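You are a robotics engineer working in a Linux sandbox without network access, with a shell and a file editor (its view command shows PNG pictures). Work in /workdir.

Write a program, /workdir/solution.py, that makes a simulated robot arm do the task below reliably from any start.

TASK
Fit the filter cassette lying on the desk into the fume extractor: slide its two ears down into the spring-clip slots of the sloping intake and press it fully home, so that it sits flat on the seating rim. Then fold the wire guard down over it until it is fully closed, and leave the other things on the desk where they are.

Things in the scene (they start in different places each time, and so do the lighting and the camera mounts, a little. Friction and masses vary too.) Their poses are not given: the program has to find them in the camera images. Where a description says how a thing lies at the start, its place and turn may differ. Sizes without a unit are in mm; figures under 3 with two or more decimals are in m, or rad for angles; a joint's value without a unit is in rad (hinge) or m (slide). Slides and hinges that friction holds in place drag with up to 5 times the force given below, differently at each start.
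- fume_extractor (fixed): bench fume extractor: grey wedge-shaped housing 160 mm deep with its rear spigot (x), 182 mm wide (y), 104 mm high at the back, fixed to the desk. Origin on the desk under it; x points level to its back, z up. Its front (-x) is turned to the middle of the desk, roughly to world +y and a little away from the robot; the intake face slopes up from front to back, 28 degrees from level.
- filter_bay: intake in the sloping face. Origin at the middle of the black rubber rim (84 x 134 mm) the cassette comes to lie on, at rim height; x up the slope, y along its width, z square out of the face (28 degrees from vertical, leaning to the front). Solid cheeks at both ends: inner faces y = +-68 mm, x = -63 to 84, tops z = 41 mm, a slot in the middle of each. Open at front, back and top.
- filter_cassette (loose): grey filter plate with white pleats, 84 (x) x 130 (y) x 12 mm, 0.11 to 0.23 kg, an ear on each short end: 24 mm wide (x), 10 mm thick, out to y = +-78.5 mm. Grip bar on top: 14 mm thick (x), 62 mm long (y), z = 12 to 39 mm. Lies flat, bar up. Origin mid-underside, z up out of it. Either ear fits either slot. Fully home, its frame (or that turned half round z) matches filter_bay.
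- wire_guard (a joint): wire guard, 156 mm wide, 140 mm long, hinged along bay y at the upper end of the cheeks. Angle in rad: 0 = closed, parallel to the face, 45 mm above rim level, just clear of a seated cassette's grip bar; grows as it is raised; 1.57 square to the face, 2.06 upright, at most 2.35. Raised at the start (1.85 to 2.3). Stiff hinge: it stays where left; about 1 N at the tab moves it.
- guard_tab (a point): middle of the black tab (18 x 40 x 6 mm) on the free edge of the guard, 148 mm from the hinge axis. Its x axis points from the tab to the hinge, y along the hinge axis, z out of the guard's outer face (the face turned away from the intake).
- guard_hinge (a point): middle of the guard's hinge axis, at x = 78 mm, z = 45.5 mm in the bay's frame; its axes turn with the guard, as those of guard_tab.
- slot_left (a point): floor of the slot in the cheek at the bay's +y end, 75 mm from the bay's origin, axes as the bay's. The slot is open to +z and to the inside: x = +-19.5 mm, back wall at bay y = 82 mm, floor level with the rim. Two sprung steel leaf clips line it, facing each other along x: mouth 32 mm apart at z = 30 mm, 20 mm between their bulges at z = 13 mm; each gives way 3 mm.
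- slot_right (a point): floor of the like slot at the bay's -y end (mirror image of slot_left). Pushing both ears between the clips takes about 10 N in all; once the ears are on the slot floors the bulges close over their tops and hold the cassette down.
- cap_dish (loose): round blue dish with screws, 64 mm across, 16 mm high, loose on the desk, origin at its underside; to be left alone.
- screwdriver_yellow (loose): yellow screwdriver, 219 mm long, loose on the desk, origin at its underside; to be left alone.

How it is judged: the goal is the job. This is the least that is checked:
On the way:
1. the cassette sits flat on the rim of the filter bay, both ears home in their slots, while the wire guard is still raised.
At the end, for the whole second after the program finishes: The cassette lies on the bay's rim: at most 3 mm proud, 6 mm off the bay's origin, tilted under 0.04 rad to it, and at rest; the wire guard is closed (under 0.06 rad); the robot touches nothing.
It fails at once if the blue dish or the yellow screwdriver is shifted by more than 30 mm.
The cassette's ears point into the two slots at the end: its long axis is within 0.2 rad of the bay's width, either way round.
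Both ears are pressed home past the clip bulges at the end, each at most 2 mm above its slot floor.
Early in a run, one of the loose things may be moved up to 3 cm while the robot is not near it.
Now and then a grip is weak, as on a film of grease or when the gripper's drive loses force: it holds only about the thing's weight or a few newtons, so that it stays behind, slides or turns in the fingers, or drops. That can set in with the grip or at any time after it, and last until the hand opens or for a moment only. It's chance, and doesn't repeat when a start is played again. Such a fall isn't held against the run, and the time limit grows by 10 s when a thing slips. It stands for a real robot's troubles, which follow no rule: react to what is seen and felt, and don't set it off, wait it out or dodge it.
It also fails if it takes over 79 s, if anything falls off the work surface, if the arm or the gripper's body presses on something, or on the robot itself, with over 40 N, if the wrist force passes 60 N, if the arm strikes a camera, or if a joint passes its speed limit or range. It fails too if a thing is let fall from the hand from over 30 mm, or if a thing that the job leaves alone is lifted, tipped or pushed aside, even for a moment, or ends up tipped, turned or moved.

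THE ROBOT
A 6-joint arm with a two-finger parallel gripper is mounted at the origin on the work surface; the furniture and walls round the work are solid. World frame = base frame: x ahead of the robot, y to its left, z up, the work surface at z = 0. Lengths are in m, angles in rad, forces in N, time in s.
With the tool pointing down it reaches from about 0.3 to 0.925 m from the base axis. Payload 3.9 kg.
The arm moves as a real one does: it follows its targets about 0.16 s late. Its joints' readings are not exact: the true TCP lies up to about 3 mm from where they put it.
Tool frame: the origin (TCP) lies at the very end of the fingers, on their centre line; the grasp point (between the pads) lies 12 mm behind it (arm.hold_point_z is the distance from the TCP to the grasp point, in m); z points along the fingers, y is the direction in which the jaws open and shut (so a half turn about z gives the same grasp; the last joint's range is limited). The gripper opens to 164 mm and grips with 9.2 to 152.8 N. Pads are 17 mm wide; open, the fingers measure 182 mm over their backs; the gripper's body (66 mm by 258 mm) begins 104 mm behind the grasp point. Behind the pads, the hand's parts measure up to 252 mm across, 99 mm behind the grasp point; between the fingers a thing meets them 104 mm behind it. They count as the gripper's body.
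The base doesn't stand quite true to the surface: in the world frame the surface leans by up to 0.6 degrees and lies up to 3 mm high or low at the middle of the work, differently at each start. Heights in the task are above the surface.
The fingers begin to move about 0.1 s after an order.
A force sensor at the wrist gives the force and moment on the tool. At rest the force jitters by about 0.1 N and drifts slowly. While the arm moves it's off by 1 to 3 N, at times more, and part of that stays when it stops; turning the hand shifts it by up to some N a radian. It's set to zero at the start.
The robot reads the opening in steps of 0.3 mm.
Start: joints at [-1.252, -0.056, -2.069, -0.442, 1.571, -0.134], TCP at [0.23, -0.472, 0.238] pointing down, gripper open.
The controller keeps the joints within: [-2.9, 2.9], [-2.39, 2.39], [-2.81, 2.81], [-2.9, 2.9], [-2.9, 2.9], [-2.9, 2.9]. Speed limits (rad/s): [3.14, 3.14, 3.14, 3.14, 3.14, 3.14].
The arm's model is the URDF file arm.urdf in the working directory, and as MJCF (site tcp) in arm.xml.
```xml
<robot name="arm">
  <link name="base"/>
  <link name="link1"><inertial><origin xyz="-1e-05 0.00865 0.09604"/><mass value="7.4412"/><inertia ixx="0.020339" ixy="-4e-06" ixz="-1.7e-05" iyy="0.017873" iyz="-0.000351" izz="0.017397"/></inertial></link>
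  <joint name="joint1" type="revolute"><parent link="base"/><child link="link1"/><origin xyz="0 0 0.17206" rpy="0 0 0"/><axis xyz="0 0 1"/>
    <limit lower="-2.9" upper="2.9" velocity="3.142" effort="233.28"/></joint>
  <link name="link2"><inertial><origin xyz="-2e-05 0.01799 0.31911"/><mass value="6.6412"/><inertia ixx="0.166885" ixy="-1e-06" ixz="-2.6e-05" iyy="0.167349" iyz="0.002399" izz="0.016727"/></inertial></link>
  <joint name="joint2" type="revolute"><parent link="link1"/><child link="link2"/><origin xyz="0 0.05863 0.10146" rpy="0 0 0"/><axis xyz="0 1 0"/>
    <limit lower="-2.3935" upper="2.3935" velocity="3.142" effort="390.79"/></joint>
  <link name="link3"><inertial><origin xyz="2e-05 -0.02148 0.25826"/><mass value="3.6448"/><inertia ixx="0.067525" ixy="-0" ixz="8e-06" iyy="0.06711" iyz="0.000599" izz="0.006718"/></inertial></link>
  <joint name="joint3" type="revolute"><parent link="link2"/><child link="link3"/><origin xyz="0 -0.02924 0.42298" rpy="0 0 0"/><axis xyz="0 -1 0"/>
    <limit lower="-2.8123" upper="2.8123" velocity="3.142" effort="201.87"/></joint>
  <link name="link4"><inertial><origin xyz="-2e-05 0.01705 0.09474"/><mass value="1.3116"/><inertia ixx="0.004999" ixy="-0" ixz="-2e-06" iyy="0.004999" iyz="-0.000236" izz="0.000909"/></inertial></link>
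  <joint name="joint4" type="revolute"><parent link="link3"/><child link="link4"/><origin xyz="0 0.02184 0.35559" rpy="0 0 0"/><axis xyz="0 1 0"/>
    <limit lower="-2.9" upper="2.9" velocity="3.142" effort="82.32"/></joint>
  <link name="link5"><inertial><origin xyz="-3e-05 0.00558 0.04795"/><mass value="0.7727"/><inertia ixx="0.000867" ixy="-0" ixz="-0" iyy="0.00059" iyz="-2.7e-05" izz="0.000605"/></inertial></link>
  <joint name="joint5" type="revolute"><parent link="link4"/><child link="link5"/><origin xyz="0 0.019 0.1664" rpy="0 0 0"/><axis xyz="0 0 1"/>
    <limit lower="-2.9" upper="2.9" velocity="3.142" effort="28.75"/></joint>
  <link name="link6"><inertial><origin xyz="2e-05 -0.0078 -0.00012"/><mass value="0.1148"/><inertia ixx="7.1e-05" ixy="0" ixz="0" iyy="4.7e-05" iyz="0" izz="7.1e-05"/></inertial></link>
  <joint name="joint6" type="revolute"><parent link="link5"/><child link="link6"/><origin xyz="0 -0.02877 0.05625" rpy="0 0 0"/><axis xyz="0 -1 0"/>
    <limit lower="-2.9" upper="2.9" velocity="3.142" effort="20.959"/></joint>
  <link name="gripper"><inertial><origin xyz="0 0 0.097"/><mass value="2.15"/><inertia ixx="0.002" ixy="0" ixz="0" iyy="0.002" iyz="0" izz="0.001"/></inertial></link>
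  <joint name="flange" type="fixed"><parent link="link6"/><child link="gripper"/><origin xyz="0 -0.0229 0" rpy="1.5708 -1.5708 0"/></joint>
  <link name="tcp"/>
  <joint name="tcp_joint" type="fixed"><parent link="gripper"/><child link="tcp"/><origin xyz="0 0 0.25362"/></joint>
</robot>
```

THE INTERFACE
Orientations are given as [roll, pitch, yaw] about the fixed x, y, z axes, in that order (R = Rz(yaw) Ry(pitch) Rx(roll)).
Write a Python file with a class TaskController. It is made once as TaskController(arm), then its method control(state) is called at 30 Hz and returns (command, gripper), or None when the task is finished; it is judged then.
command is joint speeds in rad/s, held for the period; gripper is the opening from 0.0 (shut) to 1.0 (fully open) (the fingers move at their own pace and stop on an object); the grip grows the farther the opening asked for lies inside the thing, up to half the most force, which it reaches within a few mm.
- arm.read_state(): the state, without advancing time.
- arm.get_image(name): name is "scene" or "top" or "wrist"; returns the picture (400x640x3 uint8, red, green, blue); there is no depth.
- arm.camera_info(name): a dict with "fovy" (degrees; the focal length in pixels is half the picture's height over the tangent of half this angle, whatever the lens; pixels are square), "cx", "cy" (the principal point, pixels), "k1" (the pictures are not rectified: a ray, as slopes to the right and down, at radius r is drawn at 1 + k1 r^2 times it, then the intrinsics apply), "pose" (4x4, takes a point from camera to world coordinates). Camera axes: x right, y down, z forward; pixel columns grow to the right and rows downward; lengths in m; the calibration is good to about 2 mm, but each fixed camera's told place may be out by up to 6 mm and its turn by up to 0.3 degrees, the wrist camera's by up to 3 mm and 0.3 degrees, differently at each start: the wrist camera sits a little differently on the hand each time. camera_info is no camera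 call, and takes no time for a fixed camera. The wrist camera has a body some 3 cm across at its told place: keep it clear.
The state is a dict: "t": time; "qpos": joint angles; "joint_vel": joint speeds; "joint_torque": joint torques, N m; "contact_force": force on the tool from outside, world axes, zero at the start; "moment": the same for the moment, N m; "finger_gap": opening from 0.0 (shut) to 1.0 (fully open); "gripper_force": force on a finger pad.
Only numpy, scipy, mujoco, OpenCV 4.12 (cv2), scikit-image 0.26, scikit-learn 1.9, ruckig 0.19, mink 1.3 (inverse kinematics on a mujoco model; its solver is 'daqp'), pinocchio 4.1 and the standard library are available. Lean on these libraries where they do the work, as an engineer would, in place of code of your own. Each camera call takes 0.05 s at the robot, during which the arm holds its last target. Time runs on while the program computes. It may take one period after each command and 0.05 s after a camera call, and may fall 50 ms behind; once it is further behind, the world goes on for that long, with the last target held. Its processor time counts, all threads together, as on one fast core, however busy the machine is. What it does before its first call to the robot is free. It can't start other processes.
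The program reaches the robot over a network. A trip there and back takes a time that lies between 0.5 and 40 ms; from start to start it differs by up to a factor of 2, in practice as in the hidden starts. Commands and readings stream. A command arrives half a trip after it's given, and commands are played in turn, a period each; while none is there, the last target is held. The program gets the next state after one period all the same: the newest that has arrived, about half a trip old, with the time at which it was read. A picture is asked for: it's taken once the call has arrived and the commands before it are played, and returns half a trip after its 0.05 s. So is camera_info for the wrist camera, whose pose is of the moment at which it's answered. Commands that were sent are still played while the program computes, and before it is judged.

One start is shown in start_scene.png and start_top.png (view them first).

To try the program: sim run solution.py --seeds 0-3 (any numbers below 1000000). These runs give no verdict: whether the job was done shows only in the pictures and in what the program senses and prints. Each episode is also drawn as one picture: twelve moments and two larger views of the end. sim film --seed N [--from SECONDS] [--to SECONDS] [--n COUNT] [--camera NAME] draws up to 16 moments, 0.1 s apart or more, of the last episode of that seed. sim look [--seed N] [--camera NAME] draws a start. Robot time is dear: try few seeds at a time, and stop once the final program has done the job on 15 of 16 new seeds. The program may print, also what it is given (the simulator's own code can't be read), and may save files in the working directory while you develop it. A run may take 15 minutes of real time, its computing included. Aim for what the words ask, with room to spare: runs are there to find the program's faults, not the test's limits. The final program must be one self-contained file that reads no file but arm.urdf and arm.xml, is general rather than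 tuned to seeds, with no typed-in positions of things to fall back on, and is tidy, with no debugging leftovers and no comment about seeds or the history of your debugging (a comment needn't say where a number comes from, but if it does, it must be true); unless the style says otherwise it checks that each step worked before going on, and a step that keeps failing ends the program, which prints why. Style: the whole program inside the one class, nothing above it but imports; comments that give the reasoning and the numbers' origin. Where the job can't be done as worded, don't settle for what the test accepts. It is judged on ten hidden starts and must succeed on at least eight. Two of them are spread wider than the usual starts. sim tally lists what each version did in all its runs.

```bash
cd /workdir; ls -la; cat arm.xml; sim --help; nproc
```

View /workdir/start_scene.png

View /workdir/start_top.png

```text
total 812
drwxr-xr-x  3 agent agent   4096 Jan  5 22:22 .
drwxr-xr-x 23 root  root    4096 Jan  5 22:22 ..
-rw-r--r--  1 agent agent   3058 Jan  1  1970 arm.urdf
-rw-r--r--  1 agent agent   2095 Jan  1  1970 arm.xml
drwxr-xr-x  2 agent agent   4096 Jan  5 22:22 pics
-rw-r--r--  1 agent agent 448252 Jan  1  1970 start_scene.png
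-rw-r--r--  1 agent agent 359833 Jan  1  1970 start_top.png
<mujoco model="arm">
  <compiler angle="radian" eulerseq="XYZ"/>
  <worldbody>
    <body name="link1" pos="0 0 0.17206" euler="0 0 0">
      <joint name="joint1" axis="0 0 1" range="-2.9 2.9" armature="1.52"/>
      <inertial pos="-1e-05 0.00865 0.09604" mass="7.4412" fullinertia="0.020339 0.017873 0.017397 -4e-06 -1.7e-05 -0.000351"/>
      <body name="link2" pos="0 0.05863 0.10146" euler="0 0 0">
        <joint name="joint2" axis="0 1 0" range="-2.3935 2.3935" armature="2.82"/>
        <inertial pos="-2e-05 0.01799 0.31911" mass="6.6412" fullinertia="0.166885 0.167349 0.016727 -1e-06 -2.6e-05 0.002399"/>
        <body name="link3" pos="0 -0.02924 0.42298" euler="0 0 0">
          <joint name="joint3" axis="0 -1 0" range="-2.8123 2.8123" armature="0.999"/>
          <inertial pos="2e-05 -0.02148 0.25826" mass="3.6448" fullinertia="0.067525 0.06711 0.006718 -0 8e-06 0.000599"/>
          <body name="link4" pos="0 0.02184 0.35559" euler="0 0 0">
            <joint name="joint4" axis="0 1 0" range="-2.9 2.9" armature="0.495"/>
            <inertial pos="-2e-05 0.01705 0.09474" mass="1.3116" fullinertia="0.004999 0.004999 0.000909 -0 -2e-06 -0.000236"/>
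            <body name="link5" pos="0 0.019 0.1664" euler="0 0 0">
              <joint name="joint5" axis="0 0 1" range="-2.9 2.9" armature="0.155"/>
              <inertial pos="-3e-05 0.00558 0.04795" mass="0.7727" fullinertia="0.000867 0.00059 0.000605 -0 -0 -2.7e-05"/>
              <body name="link6" pos="0 -0.02877 0.05625" euler="0 0 0">
                <joint name="joint6" axis="0 -1 0" range="-2.9 2.9" armature="0.115"/>
                <inertial pos="2e-05 -0.0078 -0.00012" mass="0.1148" fullinertia="7.1e-05 4.7e-05 7.1e-05 0 0 0"/>
                <body name="gripper" pos="0 -0.0229 0" euler="1.5708 -1.5708 0">
                  <inertial pos="0 0 0.097" mass="2.15" diaginertia="0.002 0.002 0.001"/>
                  <site name="tcp" pos="0 0 0.25362"/>
                </body>
              </body>
            </body>
          </body>
        </body>
      </body>
    </body>
  </worldbody>
</mujoco>usage: sim [-h] {run,look,film,tally} ...

positional arguments:
  {run,look,film,tally}

options:
  -h, --help            show this help message and exit
4
```

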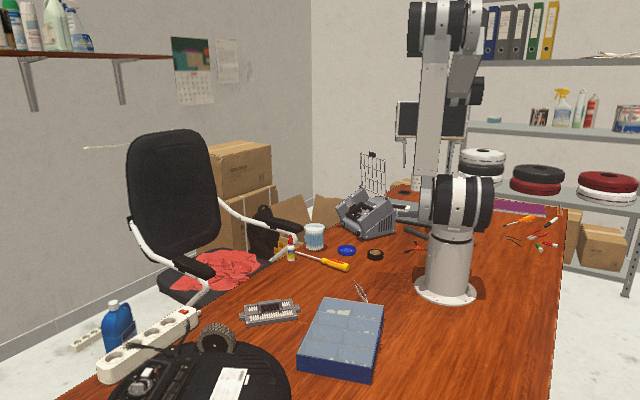

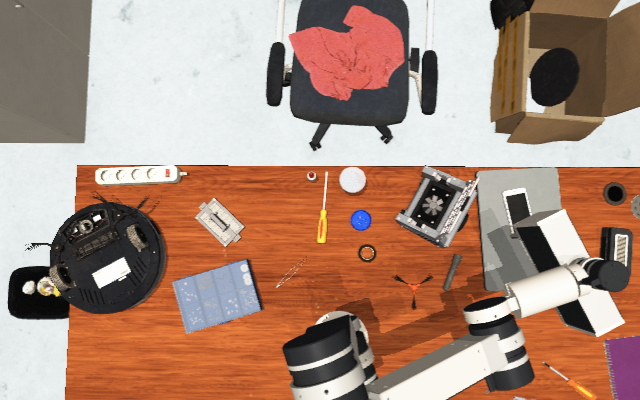

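```bash
cd /workdir; for c in run look film tally; do sim $c --help; done; ls pics; for s in 1 2 3 4 5 6; do sim look --seed $s --camera top; done; sim look --seed 1 --camera wrist; ls . pics
```

```text
usage: sim run [-h] [--seeds SEEDS] [--film] program

positional arguments:
  program

options:
  -h, --help     show this help message and exit
  --seeds SEEDS
  --film
usage: sim look [-h] [--seed SEED] [--camera CAMERA]

options:
  -h, --help       show this help message and exit
  --seed SEED
  --camera CAMERA
usage: sim film [-h] [--seed SEED] [--from START] [--to STOP] [--n N]
                [--camera CAMERA]

options:
  -h, --help       show this help message and exit
  --seed SEED
  --from START
  --to STOP
  --n N
  --camera CAMERA
usage: sim tally [-h] [program]

positional arguments:
  program

options:
  -h, --help  show this help message and exit
picture: /workdir/pics/look_1.png
picture: /workdir/pics/look_2.png
picture: /workdir/pics/look_3.png
picture: /workdir/pics/look_4.png
picture: /workdir/pics/look_5.png
picture: /workdir/pics/look_6.png
picture: /workdir/pics/look_7.png
.:
arm.urdf
arm.xml
pics
start_scene.png
start_top.png

pics:
look_1.png
look_2.png
look_3.png
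look_4.png
look_5.png
look_6.png
look_7.png
```

```bash
cd /workdir; python3 -c "
import cv2,numpy as np
im=[cv2.imread(f'pics/look_{i}.png') for i in range(1,8)]
print([i.shape for i in im])
im.append(im[-1]*0)
cv2.imwrite('m.png',np.vstack([np.hstack(im[i:i+2]) for i in range(0,8,2)]))
"
```

View /workdir/m.png

```text
[(400, 640, 3), (400, 640, 3), (400, 640, 3), (400, 640, 3), (400, 640, 3), (400, 640, 3), (400, 640, 3)]
```

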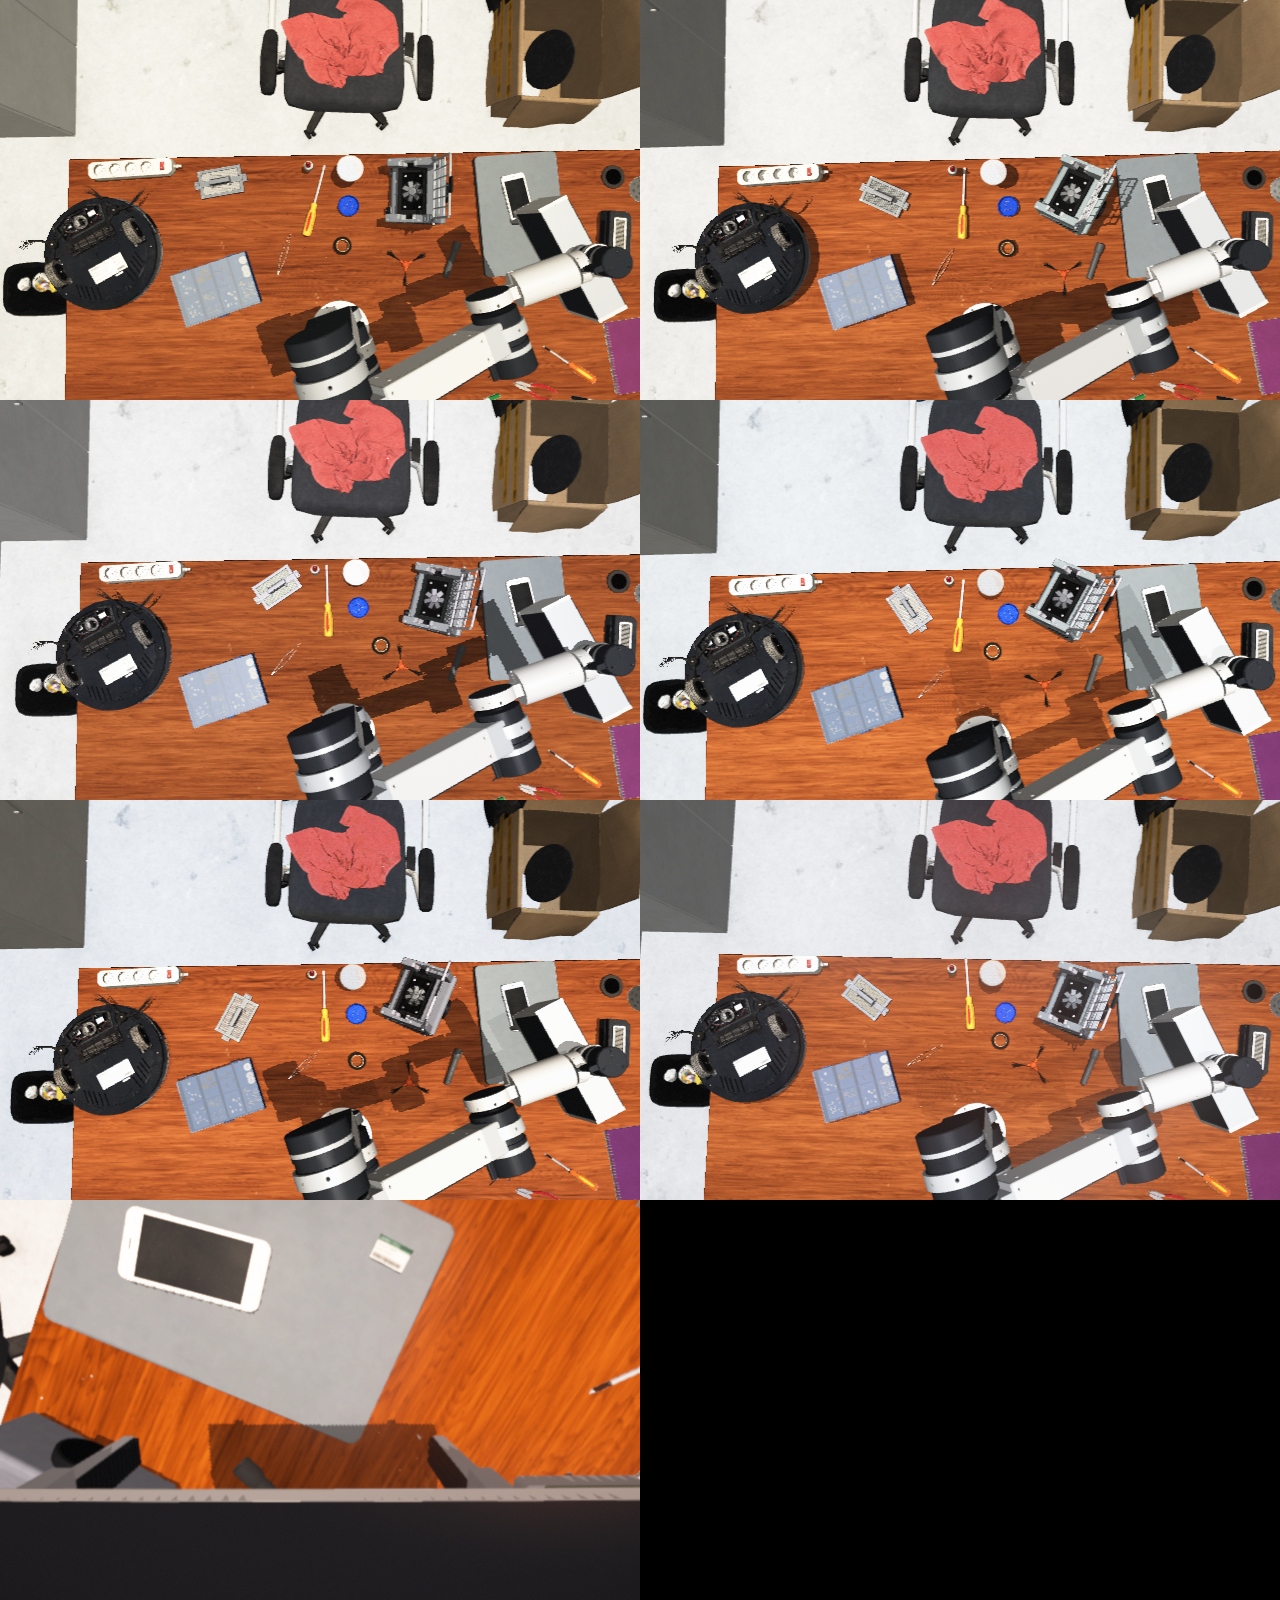

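```bash
cd /workdir; mkdir -p d; cat > probe0.py <<'E'
import numpy as np, mujoco, cv2, pickle
np.set_printoptions(precision=4,suppress=True)
class TaskController:
    def __init__(s,arm):
        s.arm=arm
        print([a for a in dir(arm) if not a.startswith('_')], arm.hold_point_z)
    def control(s,st):
        print(st)
        m=mujoco.MjModel.from_xml_path('arm.xml');d=mujoco.MjData(m);d.qpos[:]=st['qpos'];mujoco.mj_kinematics(m,d)
        T=np.eye(4);T[:3,:3]=d.site_xmat[0].reshape(3,3);T[:3,3]=d.site_xpos[0];print(T)
        o={}
        for n in ['scene','top','wrist']:
            ci=s.arm.camera_info(n);print(n,ci);o[n]=(s.arm.get_image(n),ci)
        print(np.linalg.inv(T)@np.array(ci['pose']))
        pickle.dump(o,open('d/p0.pkl','wb'))
        return None
E
sim run probe0.py --seeds 1; ls d
```

```text
seed 1: ran (1.54 s)
  peaks (forces smoothed over 0.04 s; joint_speed as a share of its limit): {'wrist_N': 0.02, 'joint_speed': 0.0}
  printed:
    ['Unreachable', 'camera_info', 'get_image', 'hold_point_z', 'read_state'] 0.0115
    {'t': 0.0, 'qpos': array([-1.2522, -0.056 , -2.0695, -0.4414,  1.5708, -0.1342]), 'joint_vel': array([-0.0001,  0.0002, -0.0009,  0.0004,  0.0011,  0.0009]), 'joint_torque': array([  0.2139, -26.8046,  29.5473,  -7.8189,   0.0421,   0.0084]), 'contact_force': array([0., 0., 0.]), 'moment': array([0.0061, 0.004 , 0.0023]), 'gripper_force': 0.0, 'finger_gap': 1.0007070583932707}
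    [[ 0.4375 -0.8992 -0.0004  0.2295]
     [-0.8992 -0.4375  0.0013 -0.4717]
     [-0.0014 -0.0002 -1.      0.2379]
     [ 0.      0.      0.      1.    ]]
    scene {'fovy': 54.254024088835905, 'cx': 316.40508558751833, 'cy': 202.62774194902886, 'k1': -0.009286172476929498, 'pose': array([[-0.8356, -0.1908,  0.5151, -0.2017],
           [-0.5493,  0.2858, -0.7852,  1.023 ],
           [ 0.0027, -0.9391, -0.3436,  0.5909],
           [ 0.    ,  0.    ,  0.    ,  1.    ]])}
    top {'fovy': 43.87774609750896, 'cx': 321.101493339436, 'cy': 197.46847986190195, 'k1': -0.0016590386171280423, 'pose': array([[-0.0192, -0.9981,  0.0589,  0.2997],
           [-0.9998,  0.0188, -0.0071,  0.0662],
           [ 0.006 , -0.059 , -0.9982,  1.4928],
           [ 0.    ,  0.    ,  0.    ,  1.    ]])}
    wrist {'fovy': 49.81666613043267, 'cx': 322.94617249900733, 'cy': 202.4581845604452, 'k1': -0.02306093856118986, 'pose': array([[-0.899 , -0.4259, -0.1022,  0.2459],
           [-0.438 ,  0.8742,  0.2097, -0.5545],
           [-0.    ,  0.2333, -0.9724,  0.4715],
           [ 0.    ,  0.    ,  0.    ,  1.    ]])}
    [[ 0.0006 -0.9727 -0.232   0.0813]
     [ 1.      0.0005  0.0003  0.0215]
     [-0.0002 -0.232   0.9727 -0.2337]
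     [ 0.      0.      0.      1.    ]]
1 run
p0.pkl
```

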